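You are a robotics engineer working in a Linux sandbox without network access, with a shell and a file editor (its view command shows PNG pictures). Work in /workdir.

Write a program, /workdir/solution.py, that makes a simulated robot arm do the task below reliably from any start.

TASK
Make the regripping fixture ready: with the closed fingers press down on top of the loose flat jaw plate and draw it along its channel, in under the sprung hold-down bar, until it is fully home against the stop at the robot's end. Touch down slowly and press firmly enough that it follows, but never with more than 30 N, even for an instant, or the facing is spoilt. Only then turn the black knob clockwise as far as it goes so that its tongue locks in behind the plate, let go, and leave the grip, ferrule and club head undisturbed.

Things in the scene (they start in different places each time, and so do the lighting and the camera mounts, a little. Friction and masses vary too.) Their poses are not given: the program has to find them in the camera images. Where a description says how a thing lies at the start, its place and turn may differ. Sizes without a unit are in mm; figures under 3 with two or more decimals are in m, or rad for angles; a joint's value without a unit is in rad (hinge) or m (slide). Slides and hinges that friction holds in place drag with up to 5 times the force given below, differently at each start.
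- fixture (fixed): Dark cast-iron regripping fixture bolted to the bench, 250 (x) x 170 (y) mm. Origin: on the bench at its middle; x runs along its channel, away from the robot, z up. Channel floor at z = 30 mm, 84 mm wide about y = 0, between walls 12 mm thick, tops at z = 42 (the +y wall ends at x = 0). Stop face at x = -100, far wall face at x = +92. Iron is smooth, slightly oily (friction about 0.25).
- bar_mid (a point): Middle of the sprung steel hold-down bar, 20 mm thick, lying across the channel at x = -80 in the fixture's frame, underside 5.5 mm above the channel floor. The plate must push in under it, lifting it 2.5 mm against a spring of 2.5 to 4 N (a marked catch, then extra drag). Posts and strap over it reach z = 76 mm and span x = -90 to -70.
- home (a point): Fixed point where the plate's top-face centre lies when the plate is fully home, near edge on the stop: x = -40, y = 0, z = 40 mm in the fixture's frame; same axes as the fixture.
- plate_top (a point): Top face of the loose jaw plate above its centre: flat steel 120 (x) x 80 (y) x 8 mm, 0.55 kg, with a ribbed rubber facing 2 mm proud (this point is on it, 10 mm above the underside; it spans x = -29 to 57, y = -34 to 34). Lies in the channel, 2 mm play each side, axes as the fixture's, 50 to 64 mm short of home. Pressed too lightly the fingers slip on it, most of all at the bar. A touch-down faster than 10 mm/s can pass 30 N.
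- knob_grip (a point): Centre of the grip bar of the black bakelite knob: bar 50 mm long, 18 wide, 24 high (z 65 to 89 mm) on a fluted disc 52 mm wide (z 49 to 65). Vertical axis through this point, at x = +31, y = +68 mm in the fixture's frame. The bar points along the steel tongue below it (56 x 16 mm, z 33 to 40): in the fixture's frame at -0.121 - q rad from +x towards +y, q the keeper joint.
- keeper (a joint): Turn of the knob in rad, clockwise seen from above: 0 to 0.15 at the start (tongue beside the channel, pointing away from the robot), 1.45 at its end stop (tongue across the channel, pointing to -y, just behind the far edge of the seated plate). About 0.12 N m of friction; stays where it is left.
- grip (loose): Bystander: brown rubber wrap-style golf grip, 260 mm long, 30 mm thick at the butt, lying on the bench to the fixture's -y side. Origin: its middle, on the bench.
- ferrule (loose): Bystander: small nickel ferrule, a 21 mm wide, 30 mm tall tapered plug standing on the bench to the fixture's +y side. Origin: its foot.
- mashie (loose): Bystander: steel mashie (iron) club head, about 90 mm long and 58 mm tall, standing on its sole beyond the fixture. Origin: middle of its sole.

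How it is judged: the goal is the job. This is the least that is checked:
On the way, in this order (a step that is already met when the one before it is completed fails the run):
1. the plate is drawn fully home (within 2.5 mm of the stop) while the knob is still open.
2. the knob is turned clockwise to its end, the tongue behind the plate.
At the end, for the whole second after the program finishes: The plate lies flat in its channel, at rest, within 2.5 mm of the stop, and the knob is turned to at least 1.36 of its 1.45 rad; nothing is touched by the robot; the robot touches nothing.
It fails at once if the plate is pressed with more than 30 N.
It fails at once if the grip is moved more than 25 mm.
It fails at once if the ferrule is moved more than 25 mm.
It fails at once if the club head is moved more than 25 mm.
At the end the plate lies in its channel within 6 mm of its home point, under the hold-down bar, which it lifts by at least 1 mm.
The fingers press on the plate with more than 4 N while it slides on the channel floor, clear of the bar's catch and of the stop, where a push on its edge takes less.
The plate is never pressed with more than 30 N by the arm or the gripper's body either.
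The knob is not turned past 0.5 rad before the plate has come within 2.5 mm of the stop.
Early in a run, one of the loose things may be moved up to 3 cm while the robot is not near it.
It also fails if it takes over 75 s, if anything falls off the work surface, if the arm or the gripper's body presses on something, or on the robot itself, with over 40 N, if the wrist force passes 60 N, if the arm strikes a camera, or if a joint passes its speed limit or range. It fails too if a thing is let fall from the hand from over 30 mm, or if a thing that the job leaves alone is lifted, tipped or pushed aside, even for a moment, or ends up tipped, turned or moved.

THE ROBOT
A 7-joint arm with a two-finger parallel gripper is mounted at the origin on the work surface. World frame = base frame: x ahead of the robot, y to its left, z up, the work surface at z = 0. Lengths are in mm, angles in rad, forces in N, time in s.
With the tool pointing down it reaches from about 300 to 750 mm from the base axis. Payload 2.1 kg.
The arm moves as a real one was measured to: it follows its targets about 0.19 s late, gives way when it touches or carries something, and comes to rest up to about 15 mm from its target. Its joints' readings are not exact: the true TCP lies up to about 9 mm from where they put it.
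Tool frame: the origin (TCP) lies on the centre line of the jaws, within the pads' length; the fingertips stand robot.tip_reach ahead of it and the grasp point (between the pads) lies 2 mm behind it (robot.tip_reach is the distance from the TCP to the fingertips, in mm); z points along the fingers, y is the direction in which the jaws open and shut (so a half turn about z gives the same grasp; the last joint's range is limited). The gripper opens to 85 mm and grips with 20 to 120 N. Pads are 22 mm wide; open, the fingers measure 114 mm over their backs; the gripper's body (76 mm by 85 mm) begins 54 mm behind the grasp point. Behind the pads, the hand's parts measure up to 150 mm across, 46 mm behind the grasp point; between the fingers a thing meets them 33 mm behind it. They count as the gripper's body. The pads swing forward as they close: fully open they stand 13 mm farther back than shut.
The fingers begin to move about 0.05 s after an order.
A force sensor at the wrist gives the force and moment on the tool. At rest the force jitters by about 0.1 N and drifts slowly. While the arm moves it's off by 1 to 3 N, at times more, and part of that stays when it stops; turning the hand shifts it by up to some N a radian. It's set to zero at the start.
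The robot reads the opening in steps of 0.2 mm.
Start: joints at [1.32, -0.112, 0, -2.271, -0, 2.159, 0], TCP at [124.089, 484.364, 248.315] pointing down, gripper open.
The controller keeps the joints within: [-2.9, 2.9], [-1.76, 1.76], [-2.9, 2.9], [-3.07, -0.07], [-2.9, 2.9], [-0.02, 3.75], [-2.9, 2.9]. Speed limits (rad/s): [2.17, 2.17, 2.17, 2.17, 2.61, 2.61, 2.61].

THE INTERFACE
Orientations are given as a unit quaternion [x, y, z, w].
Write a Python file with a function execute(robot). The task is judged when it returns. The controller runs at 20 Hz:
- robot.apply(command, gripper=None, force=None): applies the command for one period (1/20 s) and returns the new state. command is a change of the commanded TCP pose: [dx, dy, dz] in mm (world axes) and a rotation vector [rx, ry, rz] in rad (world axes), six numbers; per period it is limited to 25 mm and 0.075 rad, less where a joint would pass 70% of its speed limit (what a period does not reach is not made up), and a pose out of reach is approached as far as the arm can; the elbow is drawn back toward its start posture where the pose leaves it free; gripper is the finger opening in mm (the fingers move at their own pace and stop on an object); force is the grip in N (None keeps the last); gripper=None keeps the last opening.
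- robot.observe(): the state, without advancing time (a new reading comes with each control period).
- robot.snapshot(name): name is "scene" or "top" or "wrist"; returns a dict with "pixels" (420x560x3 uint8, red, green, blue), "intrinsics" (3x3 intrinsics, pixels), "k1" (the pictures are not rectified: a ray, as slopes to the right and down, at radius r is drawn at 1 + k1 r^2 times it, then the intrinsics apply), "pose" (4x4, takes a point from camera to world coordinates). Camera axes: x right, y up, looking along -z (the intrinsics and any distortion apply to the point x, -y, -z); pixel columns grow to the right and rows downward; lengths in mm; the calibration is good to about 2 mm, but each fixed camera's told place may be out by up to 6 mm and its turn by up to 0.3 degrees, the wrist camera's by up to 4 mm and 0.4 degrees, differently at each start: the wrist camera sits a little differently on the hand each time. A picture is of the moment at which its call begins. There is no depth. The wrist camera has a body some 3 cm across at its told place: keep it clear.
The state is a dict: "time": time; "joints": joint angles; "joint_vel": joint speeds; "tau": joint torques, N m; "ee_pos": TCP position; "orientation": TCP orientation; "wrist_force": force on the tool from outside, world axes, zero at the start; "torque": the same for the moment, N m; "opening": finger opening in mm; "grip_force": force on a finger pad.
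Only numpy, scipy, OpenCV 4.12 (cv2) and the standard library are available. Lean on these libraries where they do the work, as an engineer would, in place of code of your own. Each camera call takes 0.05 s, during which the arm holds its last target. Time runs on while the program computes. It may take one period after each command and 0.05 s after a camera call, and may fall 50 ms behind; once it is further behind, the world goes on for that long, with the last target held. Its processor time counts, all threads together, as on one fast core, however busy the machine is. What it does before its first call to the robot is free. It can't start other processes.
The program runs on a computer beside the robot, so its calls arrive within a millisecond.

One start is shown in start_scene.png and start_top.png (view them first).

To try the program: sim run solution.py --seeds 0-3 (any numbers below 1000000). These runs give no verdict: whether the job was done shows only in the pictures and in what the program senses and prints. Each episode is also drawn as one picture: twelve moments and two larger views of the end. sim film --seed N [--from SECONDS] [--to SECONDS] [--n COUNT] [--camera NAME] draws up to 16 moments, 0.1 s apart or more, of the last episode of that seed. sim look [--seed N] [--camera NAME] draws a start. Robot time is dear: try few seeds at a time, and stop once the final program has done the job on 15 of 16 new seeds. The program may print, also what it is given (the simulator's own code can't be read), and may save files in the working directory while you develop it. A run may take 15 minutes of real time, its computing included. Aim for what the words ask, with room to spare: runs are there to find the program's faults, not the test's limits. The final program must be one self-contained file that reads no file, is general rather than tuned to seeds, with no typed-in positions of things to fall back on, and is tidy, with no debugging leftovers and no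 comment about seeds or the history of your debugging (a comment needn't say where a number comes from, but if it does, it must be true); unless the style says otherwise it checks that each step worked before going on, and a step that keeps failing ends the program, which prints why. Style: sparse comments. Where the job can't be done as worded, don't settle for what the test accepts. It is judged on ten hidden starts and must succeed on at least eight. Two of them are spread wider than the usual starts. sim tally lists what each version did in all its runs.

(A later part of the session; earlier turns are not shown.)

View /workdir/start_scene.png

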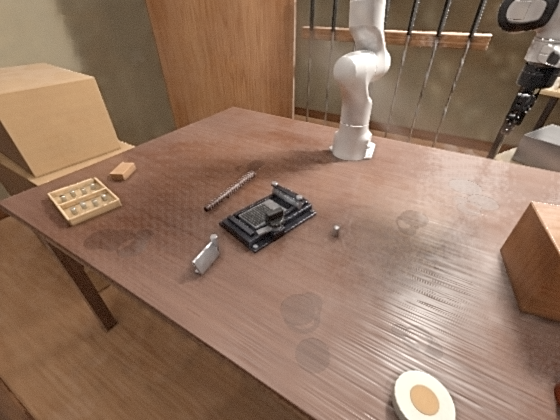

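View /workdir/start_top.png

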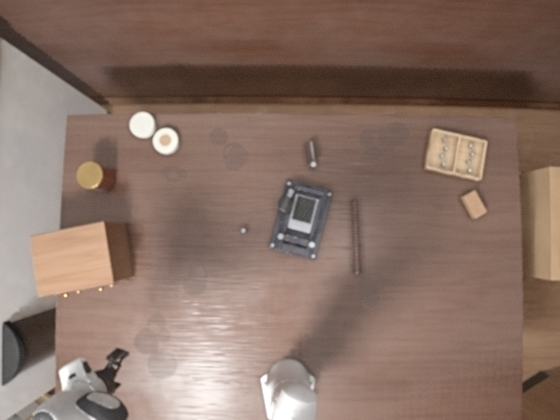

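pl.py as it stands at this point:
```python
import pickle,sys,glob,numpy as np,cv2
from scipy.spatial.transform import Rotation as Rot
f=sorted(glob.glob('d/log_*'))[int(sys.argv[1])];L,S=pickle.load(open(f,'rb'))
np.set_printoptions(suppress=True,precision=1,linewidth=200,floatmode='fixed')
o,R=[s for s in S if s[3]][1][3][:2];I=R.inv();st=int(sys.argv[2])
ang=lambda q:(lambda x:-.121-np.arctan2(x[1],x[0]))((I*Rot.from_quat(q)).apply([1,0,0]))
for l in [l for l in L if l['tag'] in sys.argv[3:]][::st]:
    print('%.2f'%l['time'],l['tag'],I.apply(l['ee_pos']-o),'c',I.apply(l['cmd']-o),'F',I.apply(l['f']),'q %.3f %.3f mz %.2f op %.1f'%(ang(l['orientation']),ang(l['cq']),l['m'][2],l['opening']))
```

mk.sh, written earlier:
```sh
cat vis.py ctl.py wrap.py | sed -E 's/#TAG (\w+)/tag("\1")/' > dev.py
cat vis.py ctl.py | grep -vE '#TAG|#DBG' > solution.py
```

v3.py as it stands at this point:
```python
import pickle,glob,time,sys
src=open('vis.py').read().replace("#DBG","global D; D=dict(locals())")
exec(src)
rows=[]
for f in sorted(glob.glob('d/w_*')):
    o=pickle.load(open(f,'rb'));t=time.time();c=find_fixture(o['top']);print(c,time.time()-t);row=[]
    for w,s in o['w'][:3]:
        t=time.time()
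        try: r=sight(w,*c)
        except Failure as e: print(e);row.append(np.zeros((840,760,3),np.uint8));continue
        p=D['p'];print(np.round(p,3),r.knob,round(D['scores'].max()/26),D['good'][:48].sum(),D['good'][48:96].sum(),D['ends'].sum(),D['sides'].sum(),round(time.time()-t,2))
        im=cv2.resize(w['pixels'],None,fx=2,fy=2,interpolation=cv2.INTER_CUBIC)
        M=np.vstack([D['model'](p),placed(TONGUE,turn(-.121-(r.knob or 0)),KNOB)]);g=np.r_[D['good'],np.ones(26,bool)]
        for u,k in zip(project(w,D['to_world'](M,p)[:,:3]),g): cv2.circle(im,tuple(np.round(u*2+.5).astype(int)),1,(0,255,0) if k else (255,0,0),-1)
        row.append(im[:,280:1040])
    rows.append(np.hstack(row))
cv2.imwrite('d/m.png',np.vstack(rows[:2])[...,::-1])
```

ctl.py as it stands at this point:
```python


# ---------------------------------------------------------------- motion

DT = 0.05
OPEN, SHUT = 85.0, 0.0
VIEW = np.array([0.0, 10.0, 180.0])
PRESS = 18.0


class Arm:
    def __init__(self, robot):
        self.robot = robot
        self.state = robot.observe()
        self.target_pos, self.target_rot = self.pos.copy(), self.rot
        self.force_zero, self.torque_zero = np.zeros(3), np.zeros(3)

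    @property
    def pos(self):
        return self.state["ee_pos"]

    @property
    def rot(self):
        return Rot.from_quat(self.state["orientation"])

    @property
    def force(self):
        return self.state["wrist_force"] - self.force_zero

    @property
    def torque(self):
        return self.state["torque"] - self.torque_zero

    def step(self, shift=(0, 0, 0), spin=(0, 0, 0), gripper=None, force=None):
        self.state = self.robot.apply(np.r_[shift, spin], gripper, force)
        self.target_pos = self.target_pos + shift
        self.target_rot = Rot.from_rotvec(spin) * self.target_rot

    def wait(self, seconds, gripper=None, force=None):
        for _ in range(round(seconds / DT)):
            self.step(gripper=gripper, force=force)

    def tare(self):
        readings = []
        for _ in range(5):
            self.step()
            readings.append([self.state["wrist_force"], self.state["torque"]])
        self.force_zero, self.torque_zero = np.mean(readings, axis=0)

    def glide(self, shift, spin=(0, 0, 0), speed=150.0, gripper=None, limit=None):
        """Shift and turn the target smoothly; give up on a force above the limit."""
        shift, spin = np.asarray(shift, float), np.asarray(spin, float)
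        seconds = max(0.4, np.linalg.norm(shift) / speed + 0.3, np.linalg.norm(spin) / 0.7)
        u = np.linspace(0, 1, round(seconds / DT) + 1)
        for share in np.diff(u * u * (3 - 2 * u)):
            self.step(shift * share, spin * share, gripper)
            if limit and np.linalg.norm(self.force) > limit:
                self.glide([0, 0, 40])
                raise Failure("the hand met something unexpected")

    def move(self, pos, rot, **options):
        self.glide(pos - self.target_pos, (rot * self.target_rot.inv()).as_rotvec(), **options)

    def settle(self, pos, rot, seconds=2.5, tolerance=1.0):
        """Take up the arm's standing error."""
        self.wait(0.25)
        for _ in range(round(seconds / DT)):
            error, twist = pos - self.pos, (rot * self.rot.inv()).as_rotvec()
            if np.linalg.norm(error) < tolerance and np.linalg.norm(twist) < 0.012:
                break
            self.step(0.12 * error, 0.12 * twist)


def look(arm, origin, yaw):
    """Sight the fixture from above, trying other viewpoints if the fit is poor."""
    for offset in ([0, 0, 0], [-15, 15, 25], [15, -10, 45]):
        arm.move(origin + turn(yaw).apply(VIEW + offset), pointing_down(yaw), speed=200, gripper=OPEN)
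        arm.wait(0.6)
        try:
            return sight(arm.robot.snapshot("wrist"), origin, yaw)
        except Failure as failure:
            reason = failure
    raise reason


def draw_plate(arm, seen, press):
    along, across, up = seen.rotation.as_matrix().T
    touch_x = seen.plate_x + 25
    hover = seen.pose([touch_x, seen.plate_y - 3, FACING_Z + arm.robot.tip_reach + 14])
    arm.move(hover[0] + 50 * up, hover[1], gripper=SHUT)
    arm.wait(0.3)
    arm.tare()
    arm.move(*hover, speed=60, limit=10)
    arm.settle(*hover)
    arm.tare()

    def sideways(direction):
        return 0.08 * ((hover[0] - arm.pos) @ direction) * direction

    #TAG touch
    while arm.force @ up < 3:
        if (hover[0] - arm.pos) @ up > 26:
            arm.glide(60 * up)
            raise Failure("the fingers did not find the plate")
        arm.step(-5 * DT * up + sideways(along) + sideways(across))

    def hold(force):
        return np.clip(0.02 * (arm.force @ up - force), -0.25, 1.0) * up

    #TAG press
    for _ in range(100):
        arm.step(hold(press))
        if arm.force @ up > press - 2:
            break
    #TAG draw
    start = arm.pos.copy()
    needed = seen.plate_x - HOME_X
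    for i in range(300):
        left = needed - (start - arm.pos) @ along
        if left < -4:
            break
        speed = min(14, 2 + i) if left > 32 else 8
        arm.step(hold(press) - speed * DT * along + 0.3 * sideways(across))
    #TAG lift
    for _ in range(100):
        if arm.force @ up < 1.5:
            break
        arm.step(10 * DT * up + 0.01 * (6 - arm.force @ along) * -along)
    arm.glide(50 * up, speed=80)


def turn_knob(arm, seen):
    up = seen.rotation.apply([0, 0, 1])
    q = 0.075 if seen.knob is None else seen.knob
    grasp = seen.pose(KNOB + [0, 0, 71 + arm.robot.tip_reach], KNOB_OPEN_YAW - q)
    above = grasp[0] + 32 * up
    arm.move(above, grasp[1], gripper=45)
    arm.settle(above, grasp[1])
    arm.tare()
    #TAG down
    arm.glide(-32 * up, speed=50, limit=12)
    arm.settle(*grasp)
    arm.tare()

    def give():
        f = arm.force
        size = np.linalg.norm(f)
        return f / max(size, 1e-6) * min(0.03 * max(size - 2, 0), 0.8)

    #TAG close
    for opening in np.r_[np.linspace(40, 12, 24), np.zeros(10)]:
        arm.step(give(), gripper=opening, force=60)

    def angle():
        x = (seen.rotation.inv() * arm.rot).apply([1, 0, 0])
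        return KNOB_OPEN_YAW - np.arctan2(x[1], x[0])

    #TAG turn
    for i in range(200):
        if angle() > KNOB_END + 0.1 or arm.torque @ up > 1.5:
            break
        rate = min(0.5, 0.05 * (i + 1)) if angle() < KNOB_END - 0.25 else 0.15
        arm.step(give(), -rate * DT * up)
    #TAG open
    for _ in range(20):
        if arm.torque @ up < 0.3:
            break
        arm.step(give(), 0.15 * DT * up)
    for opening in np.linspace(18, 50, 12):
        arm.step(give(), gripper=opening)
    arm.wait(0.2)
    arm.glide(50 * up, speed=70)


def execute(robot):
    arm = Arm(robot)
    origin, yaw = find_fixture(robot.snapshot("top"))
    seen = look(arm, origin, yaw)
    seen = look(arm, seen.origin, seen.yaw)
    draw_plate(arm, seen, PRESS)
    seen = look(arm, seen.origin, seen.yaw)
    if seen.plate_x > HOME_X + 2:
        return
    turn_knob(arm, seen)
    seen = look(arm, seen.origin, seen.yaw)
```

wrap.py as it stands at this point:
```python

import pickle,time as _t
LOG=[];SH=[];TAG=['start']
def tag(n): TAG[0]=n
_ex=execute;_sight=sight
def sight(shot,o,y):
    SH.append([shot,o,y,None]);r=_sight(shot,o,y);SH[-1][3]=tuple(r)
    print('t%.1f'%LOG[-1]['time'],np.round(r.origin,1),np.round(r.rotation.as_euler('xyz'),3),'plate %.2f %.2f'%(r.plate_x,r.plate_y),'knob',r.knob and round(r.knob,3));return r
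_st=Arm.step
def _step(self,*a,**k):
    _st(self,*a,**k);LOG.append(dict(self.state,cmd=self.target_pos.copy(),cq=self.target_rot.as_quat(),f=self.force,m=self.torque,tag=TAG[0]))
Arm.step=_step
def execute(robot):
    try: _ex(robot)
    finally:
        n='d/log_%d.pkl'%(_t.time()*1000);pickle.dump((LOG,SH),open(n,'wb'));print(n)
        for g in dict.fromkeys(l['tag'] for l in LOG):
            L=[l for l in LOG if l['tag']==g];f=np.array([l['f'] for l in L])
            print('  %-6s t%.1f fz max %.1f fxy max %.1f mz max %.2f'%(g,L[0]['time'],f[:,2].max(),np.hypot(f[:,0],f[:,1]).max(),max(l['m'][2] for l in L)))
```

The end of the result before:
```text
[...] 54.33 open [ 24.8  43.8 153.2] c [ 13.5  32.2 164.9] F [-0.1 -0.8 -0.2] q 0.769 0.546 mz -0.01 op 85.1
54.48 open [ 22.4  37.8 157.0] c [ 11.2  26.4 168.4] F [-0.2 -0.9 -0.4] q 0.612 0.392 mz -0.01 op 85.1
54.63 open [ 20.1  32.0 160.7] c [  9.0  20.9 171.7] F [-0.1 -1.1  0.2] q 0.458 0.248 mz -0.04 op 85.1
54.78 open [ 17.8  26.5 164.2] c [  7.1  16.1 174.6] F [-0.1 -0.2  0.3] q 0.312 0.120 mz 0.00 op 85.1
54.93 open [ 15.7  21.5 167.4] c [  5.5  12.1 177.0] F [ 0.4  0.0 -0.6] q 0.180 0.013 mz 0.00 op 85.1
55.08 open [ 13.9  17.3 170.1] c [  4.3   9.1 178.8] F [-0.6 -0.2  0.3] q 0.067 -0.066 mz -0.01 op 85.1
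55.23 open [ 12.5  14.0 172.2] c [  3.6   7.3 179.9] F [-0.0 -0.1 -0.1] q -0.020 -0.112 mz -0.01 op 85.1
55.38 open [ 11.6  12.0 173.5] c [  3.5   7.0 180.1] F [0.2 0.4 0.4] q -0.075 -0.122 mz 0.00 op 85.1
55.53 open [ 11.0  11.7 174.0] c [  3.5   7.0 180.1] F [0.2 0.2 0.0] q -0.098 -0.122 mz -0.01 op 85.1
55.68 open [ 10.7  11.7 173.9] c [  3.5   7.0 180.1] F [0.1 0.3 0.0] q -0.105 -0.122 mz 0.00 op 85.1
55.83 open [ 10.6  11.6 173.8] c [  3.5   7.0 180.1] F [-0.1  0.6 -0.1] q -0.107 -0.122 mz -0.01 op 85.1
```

```bash
cd /workdir; python3 pl.py -1 3 draw lift | sed -n 62,96p | cut -c1-90; sim film --seed 0 --from 28 --to 37 --n 12 --camera wrist
cat > v5.py <<'E'
import pickle,glob,time,sys
exec(open('vis.py').read().replace("#DBG","global D; D=dict(locals())"))
np.set_printoptions(suppress=True,precision=3,linewidth=150)
row=[]
for f in [sorted(glob.glob('d/log_*'))[int(a)] for a in sys.argv[1:]]:
  for w,o,y,_ in pickle.load(open(f,'rb'))[1][-2:]:
        r=sight(w,o,y)
        p=D['p'];print(np.round(p,3),r.knob,round(D['scores'].max()/26),D['good'][:48].sum(),D['good'][48:96].sum(),D['ends'].sum(),D['sides'].sum())
        im=cv2.resize(w['pixels'],None,fx=3,fy=3,interpolation=cv2.INTER_CUBIC)
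        M=np.vstack([D['model'](p),placed(TONGUE,turn(-.121-(r.knob or 0)),KNOB)]);g=np.r_[D['good'],np.ones(26,bool)]
        M=np.vstack([M,line((-100,-40),(-100,40),42,(1,0),10),line((92,-40),(92,40),42,(1,0),10),line((0,42),(0,54),42,(1,0),4)]);g=np.r_[g,np.zeros(24,bool)]
        for u,k in zip(project(w,D['to_world'](M,p)[:,:3]),g): cv2.circle(im,tuple(np.round(u*3+1).astype(int)),1,(0,255,0) if k else (255,0,0),-1)
        row.append(im[:,350:1350])
cv2.imwrite('d/m.png',np.hstack(row[:2])[...,::-1])
E
python3 v5.py -1
```

View /workdir/d/m.png

```text
28.51 draw [-9.3 -1.9 55.0] c [-46.4  -4.2  23.1] F [ 8.3 -0.5 17.0] q -0.114 -0.114 mz -0
28.66 draw [-10.4  -2.0  55.0] c [-47.6  -4.2  23.0] F [ 8.6 -0.4 17.3] q -0.114 -0.114 mz
28.81 draw [-11.6  -2.0  55.0] c [-48.8  -4.2  22.9] F [ 8.5 -0.3 17.3] q -0.113 -0.114 mz
28.96 draw [-12.7  -2.0  55.0] c [-50.0  -4.2  22.9] F [ 8.4 -0.1 17.3] q -0.113 -0.114 mz
29.11 draw [-13.8  -2.0  55.0] c [-51.2  -4.3  22.9] F [ 8.5 -0.4 17.4] q -0.113 -0.114 mz
29.26 draw [-14.9  -2.1  55.0] c [-52.4  -4.3  22.8] F [ 8.3 -0.5 17.2] q -0.113 -0.114 mz
29.41 draw [-16.1  -2.1  55.0] c [-53.6  -4.3  22.8] F [ 8.4 -0.7 17.6] q -0.113 -0.114 mz
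29.56 draw [-16.9  -2.1  55.0] c [-54.8  -4.3  22.7] F [ 8.9 -0.3 17.0] q -0.113 -0.114 mz
29.71 draw [-17.0  -2.1  55.1] c [-56.0  -4.3  22.7] F [ 9.6 -0.4 16.8] q -0.113 -0.114 mz
29.86 draw [-17.0  -2.1  55.1] c [-57.2  -4.3  22.6] F [10.1 -0.2 16.7] q -0.113 -0.114 mz
30.01 draw [-17.1  -2.0  55.1] c [-58.4  -4.4  22.5] F [10.5 -0.4 16.5] q -0.113 -0.114 mz
30.16 draw [-17.2  -2.0  55.1] c [-59.6  -4.4  22.4] F [11.0 -0.4 16.5] q -0.113 -0.114 mz
30.31 draw [-17.3  -2.0  55.1] c [-60.8  -4.4  22.3] F [11.5 -0.4 16.4] q -0.113 -0.114 mz
30.46 draw [-17.4  -2.0  55.1] c [-62.0  -4.4  22.2] F [11.9 -0.4 16.3] q -0.112 -0.114 mz
30.61 draw [-17.5  -1.9  55.1] c [-63.2  -4.5  22.1] F [12.4 -0.5 16.1] q -0.112 -0.114 mz
30.76 draw [-17.7  -1.9  55.1] c [-64.4  -4.5  22.0] F [12.7 -0.4 16.1] q -0.113 -0.114 mz
30.91 draw [-17.8  -1.9  55.1] c [-65.6  -4.5  21.9] F [13.2 -0.6 16.0] q -0.113 -0.114 mz
31.06 draw [-17.9  -1.9  55.1] c [-66.8  -4.6  21.8] F [13.7 -0.6 15.8] q -0.113 -0.114 mz
31.21 draw [-18.0  -1.9  55.1] c [-68.0  -4.6  21.6] F [14.2 -0.5 15.7] q -0.113 -0.114 mz
31.36 draw [-18.1  -1.8  55.1] c [-69.2  -4.6  21.5] F [14.8 -0.5 15.6] q -0.113 -0.114 mz
31.51 draw [-18.2  -1.8  55.1] c [-70.4  -4.7  21.3] F [15.1 -0.5 15.6] q -0.112 -0.114 mz
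31.66 draw [-18.3  -1.8  55.1] c [-71.6  -4.7  21.2] F [15.7 -0.5 15.1] q -0.112 -0.114 mz
31.81 draw [-18.4  -1.8  55.1] c [-72.8  -4.7  21.0] F [16.1 -0.5 15.4] q -0.112 -0.114 mz
31.96 lift [-21.3  -1.6  55.1] c [-73.5  -4.8  21.5] F [13.3 -0.5 19.2] q -0.112 -0.114 mz
32.11 lift [-24.7  -1.4  55.2] c [-73.3  -4.8  23.0] F [12.1 -0.3 18.2] q -0.113 -0.114 mz
32.26 lift [-26.8  -1.3  55.3] c [-73.1  -4.8  24.5] F [13.7 -0.5 14.5] q -0.114 -0.114 mz
32.41 lift [-26.8  -1.3  55.3] c [-72.9  -4.8  26.0] F [13.8 -0.2 14.2] q -0.114 -0.114 mz
32.56 lift [-26.8  -1.4  55.4] c [-72.6  -4.8  27.5] F [13.9 -0.2 13.4] q -0.114 -0.114 mz
32.71 lift [-26.8  -1.3  55.4] c [-72.4  -4.8  29.0] F [13.7 -0.2 12.6] q -0.114 -0.114 mz
32.86 lift [-28.0  -1.3  55.5] c [-72.2  -4.8  30.5] F [ 9.8 -0.3 14.4] q -0.114 -0.114 mz
33.01 lift [-29.8  -1.2  55.5] c [-72.1  -4.8  32.0] F [ 9.6 -0.2 12.9] q -0.115 -0.114 mz
33.16 lift [-31.0  -1.2  55.6] c [-72.0  -4.8  33.5] F [10.2  0.2 12.1] q -0.115 -0.114 mz
33.31 lift [-31.4  -1.1  55.6] c [-71.9  -4.8  35.0] F [11.2  0.0 10.7] q -0.115 -0.114 mz
33.46 lift [-31.4  -1.2  55.7] c [-71.7  -4.8  36.5] F [11.1  0.1 10.2] q -0.115 -0.114 mz
33.61 lift [-31.8  -1.2  55.7] c [-71.6  -4.8  38.0] F [10.3  0.6 10.5] q -0.115 -0.114 mz
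picture: /workdir/pics/part_0_0.png
[630.666 -42.06    4.907  -0.019  -0.019  -0.33  -38.92    0.044  -0.026] 0.08499999999999991 61 48 29 28 51
[630.571 -41.395   4.282  -0.003  -0.013  -0.333 -38.519  -0.428  -0.021] 1.439999999999999 69 48 12 28 49
```

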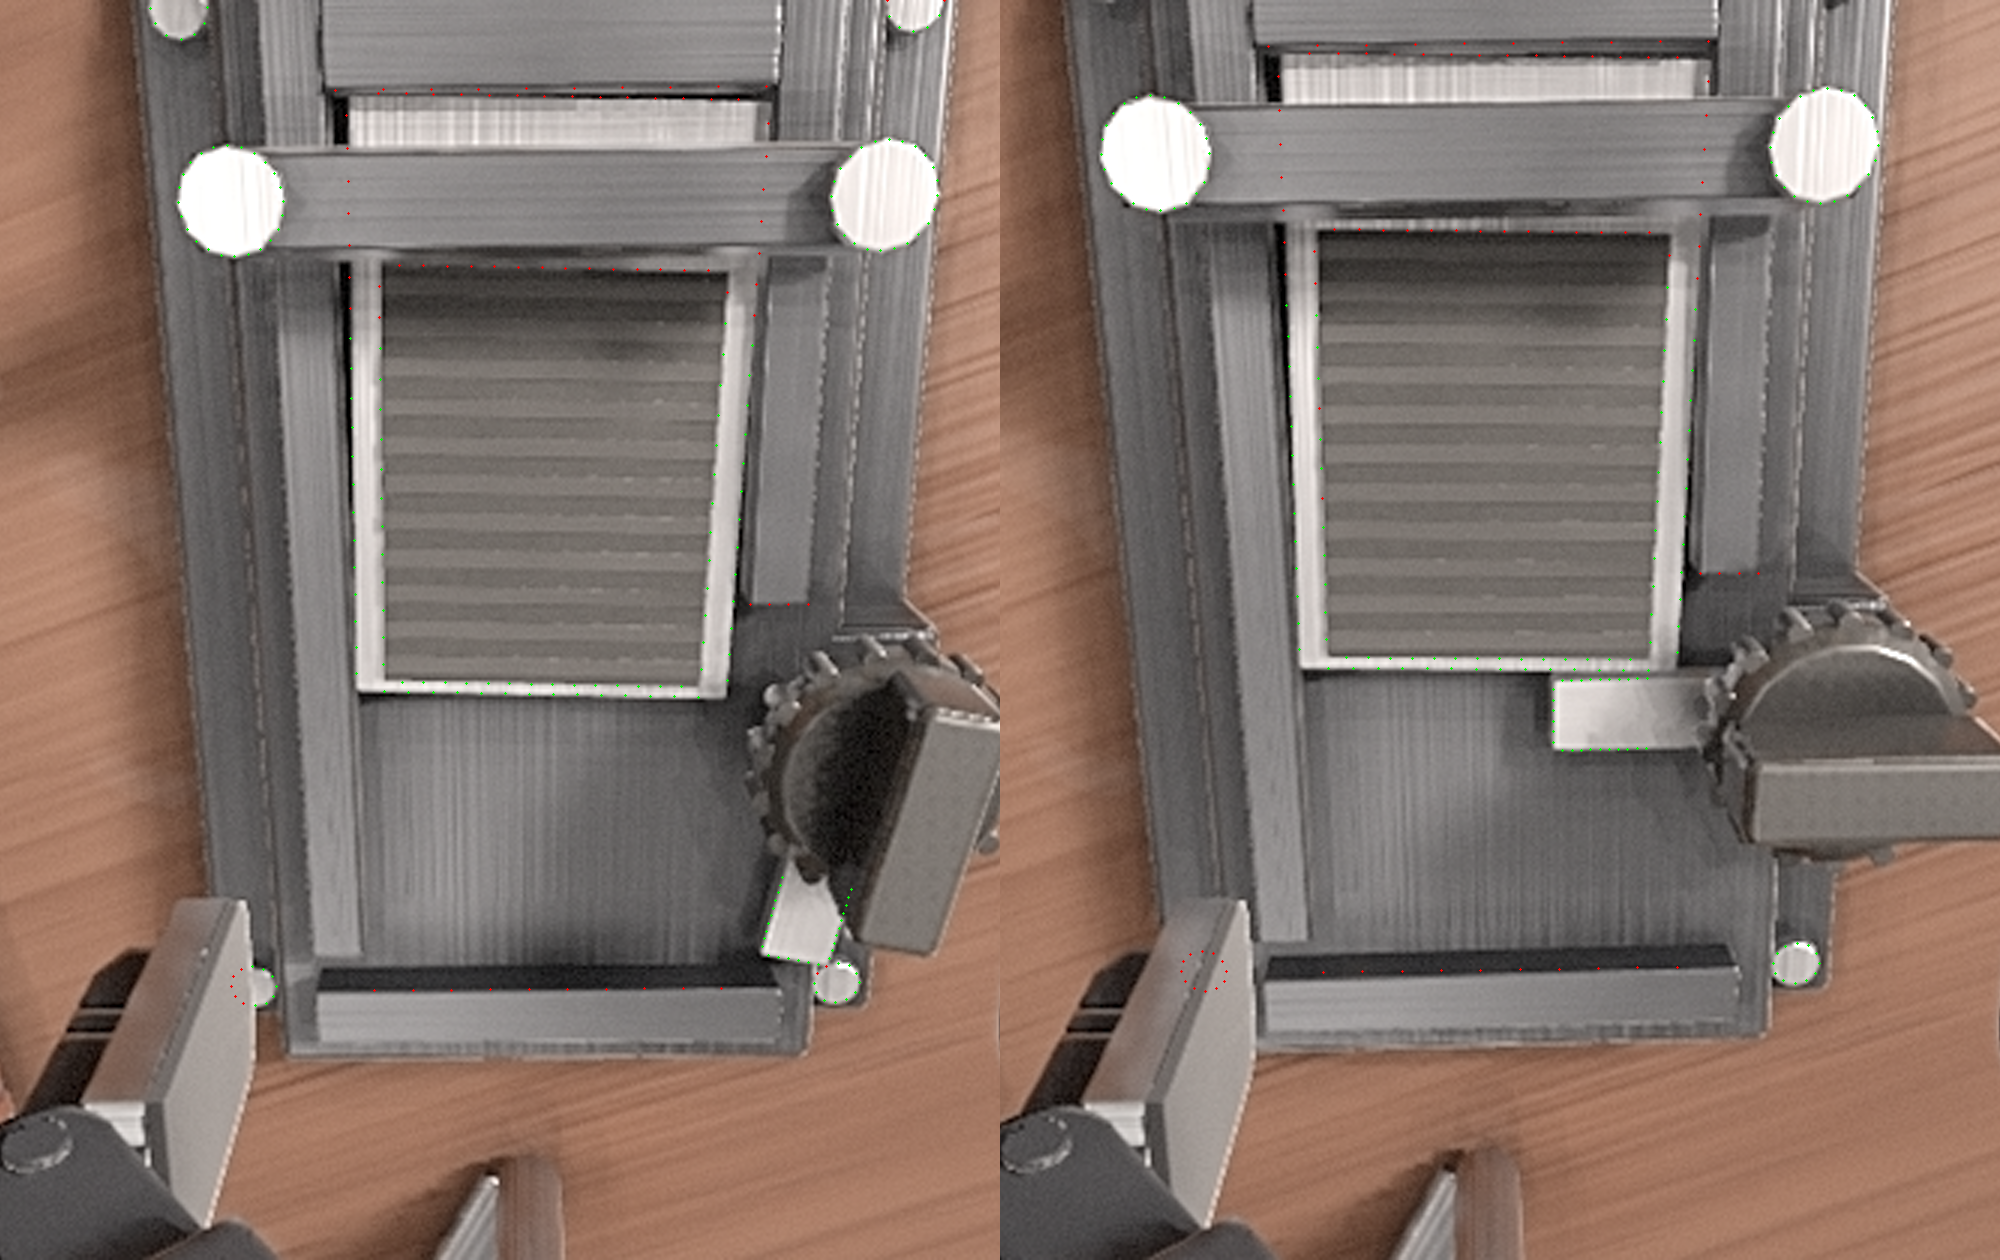

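```bash
cd /workdir; python3 - <<'E'
s=open('ctl.py').read()
s=s[:s.index('def draw_plate')]
s=s.replace('''VIEW = np.array([0.0, 10.0, 180.0])
PRESS = 18.0
''','''TIME_LIMIT = 75.0
VIEW = np.array([-10.0, 10.0, 185.0])
PRESSES = (18.0, 22.0)      # N, first and second attempt
MAX_PRESS = 26.0
MAX_PULL = 17.0
HOME_TOLERANCE = 2.0
KNOB_LOCKED = 1.40
STOP_TORQUE = 1.0           # N m, well above the knob's friction
''')
s=s.replace("seconds=2.5, tolerance=1.0","seconds=1.8, tolerance=1.5").replace("< 0.012","< 0.015")
s+='''def touch_down(arm, seen):
    """Lower the closed fingers on to the facing; returns the error in the sighted height."""
    along, across, up = seen.rotation.as_matrix().T
    spot, rot = seen.pose([seen.plate_x + 18, seen.plate_y, FACING_Z + arm.robot.tip_reach])
    arm.move(spot + 55 * up, rot, gripper=SHUT)
    arm.tare()
    arm.move(spot + 13 * up, rot, speed=60, limit=10)
    arm.settle(spot + 12 * up, rot)
    arm.tare()
    if arm.state["opening"] > 3:
        raise Failure("the fingers did not close")
    #TAG touch
    while arm.force @ up < 2.5:
        error = spot - arm.pos
        if error @ up > 12 or (spot - arm.target_pos) @ up > 35:
            arm.glide(70 * up)
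            raise Failure("the fingers did not find the plate")
        arm.step(-6 * DT * up + 0.06 * (error - (error @ up) * up))
    return (arm.pos - spot) @ up


def draw_plate(arm, seen, press):
    """Press and pull until the hand stalls at the stop, or has plainly slipped."""
    along, across, up = seen.rotation.as_matrix().T
    start = arm.pos.copy()

    def hold():
        return np.clip(0.12 * (arm.force @ up - press), -1.0, 2.5) * up

    #TAG press
    for _ in range(80):
        arm.step(hold())
        if arm.force @ up > press - 4:
            break
    #TAG draw
    left = []
    for i in range(280):
        left.append(seen.plate_x - HOME_X - (start - arm.pos) @ along)
        stalled = left[-1] < 1 and i > 20 and left[-20] - left[-1] < 1.5
        if stalled or left[-1] < -12 or arm.force @ along > MAX_PULL or arm.force @ up > MAX_PRESS:
            break
        speed = min(20, 2 + 2 * i) if left[-1] > 10 else 10
        arm.step(hold() - speed * DT * along + 0.05 * ((start - arm.pos) @ across) * across)
    #TAG lift
    # The arm is wound up like a spring: relax pull and press together, or the fingers skid.
    arm.glide(arm.pos - 5 * along - arm.target_pos, speed=55)
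    arm.glide(55 * up, speed=100)


def turn_knob(arm, seen, q, height_error):
    """Grip the knob's bar at angle q, turn it to the stop and let go; True if the stop was felt."""
    up = seen.rotation.apply([0, 0, 1])
    grasp, rot = seen.pose(KNOB + [0, 0, 73 + arm.robot.tip_reach + height_error], KNOB_OPEN_YAW - q)
    arm.move(grasp + 32 * up, rot, gripper=48)
    arm.settle(grasp + 32 * up, rot)
    arm.tare()
    #TAG down
    arm.glide((grasp - arm.pos) @ up * up, speed=50, limit=10)
    arm.wait(0.15)
    arm.tare()

    def give():
        size = np.linalg.norm(arm.force)
        return arm.force / max(size, 2) * np.clip(0.08 * (size - 2), 0, 1)

    def angle():
        x = (seen.rotation.inv() * arm.rot).apply([1, 0, 0])
        return KNOB_OPEN_YAW - np.arctan2(x[1], x[0])

    #TAG close
    for opening in np.r_[np.linspace(42, 12, 18), np.full(6, SHUT)]:
        arm.step(give(), gripper=opening, force=60)
    #TAG turn
    at_stop = False
    if 12 < arm.state["opening"] < 24:
        for i in range(160):
            if arm.torque @ up > STOP_TORQUE or angle() > KNOB_END + 0.2:
                at_stop = KNOB_LOCKED < angle() <= KNOB_END + 0.2
                break
            rate = min(0.6, 0.06 * (i + 1)) if angle() < KNOB_END - 0.3 else 0.15
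            arm.step(give(), -rate * DT * up)
    #TAG open
    for opening in np.linspace(20, 52, 10):
        arm.step(give(), gripper=opening)
    arm.wait(0.2)
    arm.glide(50 * up, speed=90)
    return at_stop


def make_ready(arm):
    seen = look(arm, *find_fixture(arm.robot.snapshot("top")))
    seen = look(arm, seen.origin, seen.yaw)

    for press in PRESSES:
        height_error = touch_down(arm, seen)
        draw_plate(arm, seen, press)
        seen = look(arm, seen.origin, seen.yaw)
        if seen.plate_x - HOME_X < HOME_TOLERANCE:
            break
    else:
        raise Failure(f"the plate stays {seen.plate_x - HOME_X:.1f} mm short of home")

    q = 0.075 if seen.knob is None else np.clip(seen.knob, 0.02, 0.15)
    for _ in range(2):
        at_stop = turn_knob(arm, seen, q, height_error)
        seen = look(arm, seen.origin, seen.yaw)
        q = seen.knob
        if at_stop if q is None else q > KNOB_LOCKED:
            break
    print(f"ready")


def execute(robot):
    try:
        make_ready(Arm(robot))
    except Failure as failure:
        print(f"stopped: {failure}")
'''
open('ctl.py','w').write(s)
w=open('wrap.py').read().replace("'plate %.2f %.2f'%(r.plate_x,r.plate_y)","'plate %.2f %.2f %.3f'%(r.plate_x,r.plate_y,PP[8])")
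open('wrap.py','w').write(w)
m=open('mk.sh').read().replace("sed -E '","sed -E 's/#DBG/global PP; PP=p/;")
open('mk.sh','w').write(m)
E
sh mk.sh; sim run dev.py --seeds 1-3; python3 pl.py -1 4 press draw lift | cut -c1-80|head -80
```

```text
seed 1: ran (37.93 s, 0.38 s of it while the program computed)
  peaks (forces smoothed over 0.04 s; joint_speed as a share of its limit): {'wrist_N': 21.45, 'joint_speed': 0.43}
  printed:
    t4.0 [596.4  54.2   4.6] [-0.02  -0.012  0.324] plate 14.20 -0.19 -0.002 knob 0.095
    t5.2 [596.   53.5   4. ] [-0.02  -0.012  0.324] plate 14.18 -0.29 -0.002 knob 0.09
    t23.3 [596.2  53.4   4. ] [-0.021 -0.012  0.324] plate -40.20 -1.97 -0.000 knob 0.09
    t36.5 [596.2  53.3   3.9] [-0.022 -0.012  0.323] plate -40.18 -1.97 -0.001 knob 1.455
    ready
    d/log_1799219528029.pkl
      start  t0.2 fz max 2.3 fxy max 2.5 mz max 0.03
      touch  t8.8 fz max 2.7 fxy max 1.1 mz max 0.02
      press  t11.8 fz max 14.1 fxy max 4.6 mz max 0.02
      draw   t13.0 fz max 20.3 fxy max 12.8 mz max 0.17
      lift   t19.8 fz max 17.1 fxy max 13.1 mz max 0.16
      down   t25.6 fz max 0.6 fxy max 0.7 mz max 0.03
      close  t27.0 fz max 4.8 fxy max 4.5 mz max 0.14
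      turn   t28.2 fz max 4.0 fxy max 5.1 mz max 1.06
      open   t32.0 fz max 1.3 fxy max 2.3 mz max 1.18
seed 2: ran (38.84 s, 0.39 s of it while the program computed)
  peaks (forces smoothed over 0.04 s; joint_speed as a share of its limit): {'wrist_N': 21.83, 'joint_speed': 0.41}
  printed:
    t4.8 [ 627.6 -105.6    3.7] [-0.012 -0.015 -0.282] plate 18.37 0.40 -0.006 knob 0.06
    t5.9 [ 627.5 -105.9    3.5] [-0.014 -0.015 -0.281] plate 18.26 0.30 -0.007 knob 0.05
    t24.2 [ 627.8 -105.9    3.5] [-0.013 -0.016 -0.281] plate -39.39 -0.96 -0.020 knob 0.05
    t37.4 [ 627.8 -105.9    3.2] [-0.013 -0.015 -0.281] plate -39.32 -0.97 -0.018 knob 1.45
    ready
    d/log_1799219528769.pkl
      start  t0.2 fz max 1.3 fxy max 1.9 mz max 0.02
      touch  t9.5 fz max 2.5 fxy max 0.8 mz max 0.01
      press  t12.3 fz max 14.1 fxy max 4.8 mz max 0.01
      draw   t13.5 fz max 20.2 fxy max 13.5 mz max 0.02
      lift   t20.7 fz max 17.3 fxy max 13.8 mz max 0.01
      down   t26.6 fz max 0.6 fxy max 0.7 mz max 0.02
      close  t27.9 fz max 3.8 fxy max 4.1 mz max 0.46
      turn   t29.1 fz max 4.0 fxy max 5.9 mz max 1.05
      open   t32.9 fz max 0.8 fxy max 2.6 mz max 1.16
seed 3: ran (37.74 s, 0.39 s of it while the program computed)
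  peaks (forces smoothed over 0.04 s; joint_speed as a share of its limit): {'wrist_N': 21.28, 'joint_speed': 0.43}
  printed:
    t4.1 [537.4 -10.5   4.9] [-0.018 -0.013  0.068] plate 11.30 -0.31 -0.007 knob 0.115
    t5.2 [537.3 -11.    4.8] [-0.02  -0.013  0.067] plate 11.31 -0.27 -0.007 knob 0.11
    t23.0 [537.2 -11.2   4.7] [-0.019 -0.013  0.066] plate -39.96 -2.19 0.001 knob 0.11
    t36.3 [537.2 -11.1   4.7] [-0.02  -0.013  0.067] plate -40.05 -2.11 0.000 knob 1.45
    ready
    d/log_1799219527578.pkl
      start  t0.2 fz max 1.5 fxy max 1.7 mz max 0.01
      touch  t8.8 fz max 2.7 fxy max 1.2 mz max 0.02
      press  t11.9 fz max 14.1 fxy max 5.0 mz max 0.03
      draw   t13.0 fz max 20.5 fxy max 12.3 mz max 0.06
      lift   t19.6 fz max 17.1 fxy max 12.8 mz max 0.06
      down   t25.4 fz max 0.9 fxy max 0.8 mz max 0.01
      close  t26.8 fz max 4.1 fxy max 4.1 mz max 0.03
      turn   t28.0 fz max 4.2 fxy max 4.3 mz max 1.04
      open   t31.8 fz max 1.1 fxy max 1.4 mz max 1.15
seed 1 drawn, picture: /workdir/pics/film_8_1.png
seed 2 drawn, picture: /workdir/pics/film_8_2.png
seed 3 drawn, picture: /workdir/pics/film_8_3.png
3 run
12.32 press [36.5  0.3 56.7] c [44.3 -0.1 50.6] F [-0.7 -0.2  2.6] q -0.121 -0.1
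12.52 press [36.5  0.3 56.6] c [44.3 -0.1 46.6] F [-1.2 -0.2  4.6] q -0.120 -0.1
12.72 press [36.5  0.3 56.6] c [44.3 -0.1 42.6] F [-2.0 -0.2  6.9] q -0.120 -0.1
12.92 press [36.5  0.3 56.5] c [44.3 -0.1 38.6] F [-2.8 -0.3  9.1] q -0.120 -0.1
13.12 press [36.4  0.3 56.4] c [44.3 -0.1 34.8] F [-3.6 -0.4 11.3] q -0.120 -0.1
13.32 press [36.4  0.3 56.3] c [44.3 -0.1 32.0] F [-4.1 -0.5 13.2] q -0.120 -0.1
13.52 draw [36.4  0.3 56.3] c [44.2 -0.1 29.9] F [-4.6 -0.5 14.4] q -0.120 -0.11
13.72 draw [36.4  0.3 56.3] c [42.8 -0.0 28.4] F [-4.8 -0.6 15.5] q -0.120 -0.11
13.92 draw [36.4  0.3 56.2] c [39.8 -0.0 27.3] F [-5.2 -0.6 16.1] q -0.120 -0.11
14.12 draw [36.4  0.3 56.1] c [35.8 -0.0 27.2] F [-6.5 -0.9 20.2] q -0.120 -0.11
14.32 draw [36.2  0.4 56.1] c [31.8 -0.0 28.1] F [-5.0 -0.6 19.5] q -0.119 -0.11
14.52 draw [36.0  0.4 56.1] c [27.8 -0.1 28.7] F [-3.3 -0.8 18.3] q -0.119 -0.11
14.72 draw [35.7  0.5 56.1] c [23.8 -0.1 28.8] F [-1.4 -0.4 17.8] q -0.119 -0.11
14.92 draw [35.5  0.6 56.1] c [19.8 -0.1 28.6] F [-0.2 -0.6 17.2] q -0.119 -0.11
15.12 draw [35.2  0.6 56.1] c [15.8 -0.2 28.2] F [ 1.2 -0.3 16.9] q -0.119 -0.11
15.32 draw [34.9  0.7 56.1] c [11.8 -0.3 27.6] F [ 2.9 -0.3 16.8] q -0.118 -0.11
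15.52 draw [34.6  0.8 56.1] c [ 7.8 -0.4 26.9] F [ 4.5 -0.3 16.6] q -0.118 -0.11
15.72 draw [34.3  0.9 56.1] c [ 3.8 -0.5 26.2] F [ 6.2 -0.1 16.3] q -0.118 -0.11
15.92 draw [33.8  0.9 56.1] c [-0.2 -0.6 25.4] F [ 6.6  0.4 16.6] q -0.118 -0.11
16.12 draw [31.0  0.9 56.2] c [-4.2 -0.7 24.8] F [ 6.6 -0.0 16.8] q -0.117 -0.11
16.32 draw [27.5  0.8 56.2] c [-8.2 -0.8 24.2] F [ 7.0 -0.1 17.1] q -0.117 -0.11
16.52 draw [24.0  0.7 56.2] c [-12.2  -0.9  23.8] F [ 7.2 -0.3 17.3] q -0.117 -0
16.72 draw [20.4  0.6 56.2] c [-16.2  -0.9  23.4] F [ 7.1 -0.3 17.4] q -0.117 -0
16.92 draw [16.8  0.5 56.2] c [-20.2  -1.0  23.2] F [ 7.4 -0.4 18.1] q -0.116 -0
17.12 draw [13.2  0.4 56.3] c [-24.2  -1.0  23.1] F [ 7.1  0.4 17.6] q -0.116 -0
17.32 draw [ 9.4  0.4 56.3] c [-28.2  -1.0  22.9] F [ 7.2  0.2 18.0] q -0.116 -0
17.52 draw [ 5.7  0.4 56.3] c [-32.2  -1.1  22.8] F [ 7.3  0.0 18.0] q -0.116 -0
17.72 draw [ 2.3  0.4 56.4] c [-36.2  -1.1  22.8] F [ 9.1 -0.0 16.4] q -0.116 -0
17.92 draw [ 2.0  0.5 56.3] c [-40.2  -1.1  22.3] F [ 9.9 -0.1 17.2] q -0.116 -0
18.12 draw [ 1.6  0.6 56.4] c [-44.2  -1.1  21.7] F [11.7  0.3 16.8] q -0.115 -0
18.32 draw [-0.3  0.7 56.4] c [-48.2  -1.2  21.3] F [11.6  0.5 17.5] q -0.115 -0
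18.52 draw [-5.5  0.6 56.4] c [-52.2  -1.3  21.3] F [ 9.8  0.9 17.6] q -0.115 -0
18.72 draw [-11.2   0.4  56.5] c [-56.2  -1.3  21.2] F [ 9.8  0.4 18.0] q -0.115
18.92 draw [-15.3   0.5  56.5] c [-58.7  -1.3  21.2] F [ 9.6  0.4 18.0] q -0.115
19.12 draw [-18.1   0.5  56.5] c [-60.7  -1.4  21.2] F [ 9.7  0.3 18.2] q -0.115
19.32 draw [-20.0   0.5  56.5] c [-62.7  -1.4  21.2] F [ 9.8  0.5 18.1] q -0.115
19.52 draw [-21.8   0.5  56.5] c [-64.7  -1.4  21.2] F [ 9.9  0.4 18.0] q -0.115
19.72 draw [-23.7   0.5  56.6] c [-66.7  -1.5  21.2] F [ 9.8  0.2 18.2] q -0.115
19.92 draw [-24.5   0.5  56.6] c [-68.7  -1.5  21.1] F [10.7  0.5 17.5] q -0.115
20.12 draw [-24.6   0.6  56.6] c [-70.7  -1.5  20.9] F [11.6  0.7 17.4] q -0.115
20.32 draw [-24.8   0.6  56.6] c [-72.7  -1.6  20.5] F [12.4  0.6 17.2] q -0.115
20.52 draw [-24.9   0.6  56.6] c [-74.7  -1.7  20.0] F [13.0  0.5 16.9] q -0.114
20.72 lift [-25.1   0.7  56.6] c [-76.0  -1.7  19.8] F [13.7  0.8 17.2] q -0.114
20.92 lift [-25.1   0.7  56.6] c [-72.0  -1.5  23.0] F [13.9  0.6 16.0] q -0.114
21.12 lift [-25.0   0.7  56.8] c [-64.2  -1.1  29.2] F [12.6  0.6 13.9] q -0.114
21.32 lift [-25.0   0.7  57.1] c [-54.4  -0.6  37.1] F [ 9.6  0.9 11.5] q -0.114
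21.52 lift [-28.5   0.3  57.3] c [-44.3  -0.1  45.1] F [6.4 0.4 5.8] q -0.115 -0
21.72 lift [-32.1  -0.1  57.5] c [-35.9   0.4  51.9] F [ 2.7 -0.2  3.4] q -0.115
21.92 lift [-32.5  -0.3  57.5] c [-30.8   0.6  56.0] F [ 1.5 -0.4  1.2] q -0.115
22.12 lift [-32.2  -0.3  57.5] c [-30.0   0.7  58.7] F [ 0.4 -0.9  0.8] q -0.116
22.32 lift [-31.9  -0.2  58.3] c [-30.0   0.7  72.3] F [ 0.0  0.0 -0.1] q -0.116
22.52 lift [-28.9   0.2  64.9] c [-30.0   0.7  91.3] F [ 0.2  0.1 -0.9] q -0.116
22.72 lift [-26.7   0.6  82.7] c [-30.0   0.7 107.0] F [-0.1  0.3  0.1] q -0.116
22.92 lift [-26.3   0.7 100.8] c [-29.7   0.8 112.6] F [ 0.1 -0.2  0.5] q -0.115
23.12 lift [-26.7   0.8 108.8] c [-23.4   2.6 133.0] F [-0.5 -0.5 -0.4] q -0.116
23.32 lift [-22.0   2.3 125.4] c [-13.9   5.4 163.8] F [-0.3 -0.1 -0.6] q -0.117
23.52 lift [-11.9   4.7 157.5] c [ -7.6   7.3 184.2] F [-0.2  0.0  0.7] q -0.119
23.72 lift [ -5.1   6.0 180.3] c [ -7.3   7.4 185.3] F [0.4 0.1 1.6] q -0.119 -0
23.92 lift [ -4.8   6.1 182.1] c [ -7.3   7.4 185.3] F [-0.0 -0.3  0.2] q -0.119
24.12 lift [ -5.0   6.1 182.1] c [ -7.3   7.4 185.3] F [0.1 0.0 0.2] q -0.119 -0
24.44 lift [ -5.1   6.1 182.1] c [ -4.7  11.4 181.0] F [ 0.1 -0.1  0.2] q -0.119
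24.64 lift [ -5.9   9.1 179.4] c [  4.5  26.0 165.7] F [ 0.3 -0.9  0.7] q -0.113
24.84 lift [ -3.6  22.0 166.9] c [ 16.5  44.8 146.0] F [-0.8  0.3  0.4] q -0.074
25.04 lift [  6.1  42.9 147.0] c [ 26.8  61.1 129.0] F [-1.0  0.5 -0.4] q -0.025
25.24 lift [ 15.8  60.9 128.0] c [ 31.1  68.1 121.8] F [ 0.8  0.3 -0.5] q 0.018 
25.44 lift [ 21.5  68.1 119.2] c [ 31.1  68.1 121.8] F [-0.0  0.3 -0.4] q 0.036 
25.64 lift [ 24.0  68.6 120.1] c [ 34.1  67.9 122.7] F [-0.2  0.3  0.4] q 0.040 
25.84 lift [ 26.4  69.1 122.5] c [ 37.1  67.6 123.0] F [-0.2  0.1  0.1] q 0.044 
26.04 lift [ 28.5  69.0 123.6] c [ 39.0  67.1 122.4] F [-0.2  0.1  0.2] q 0.049 
26.24 lift [ 30.1  68.6 122.7] c [ 39.9  66.7 121.6] F [-0.1 -0.1  0.1] q 0.051 
26.44 lift [ 31.0  68.4 121.6] c [ 40.0  66.6 121.5] F [-0.0 -0.1  0.1] q 0.052
```

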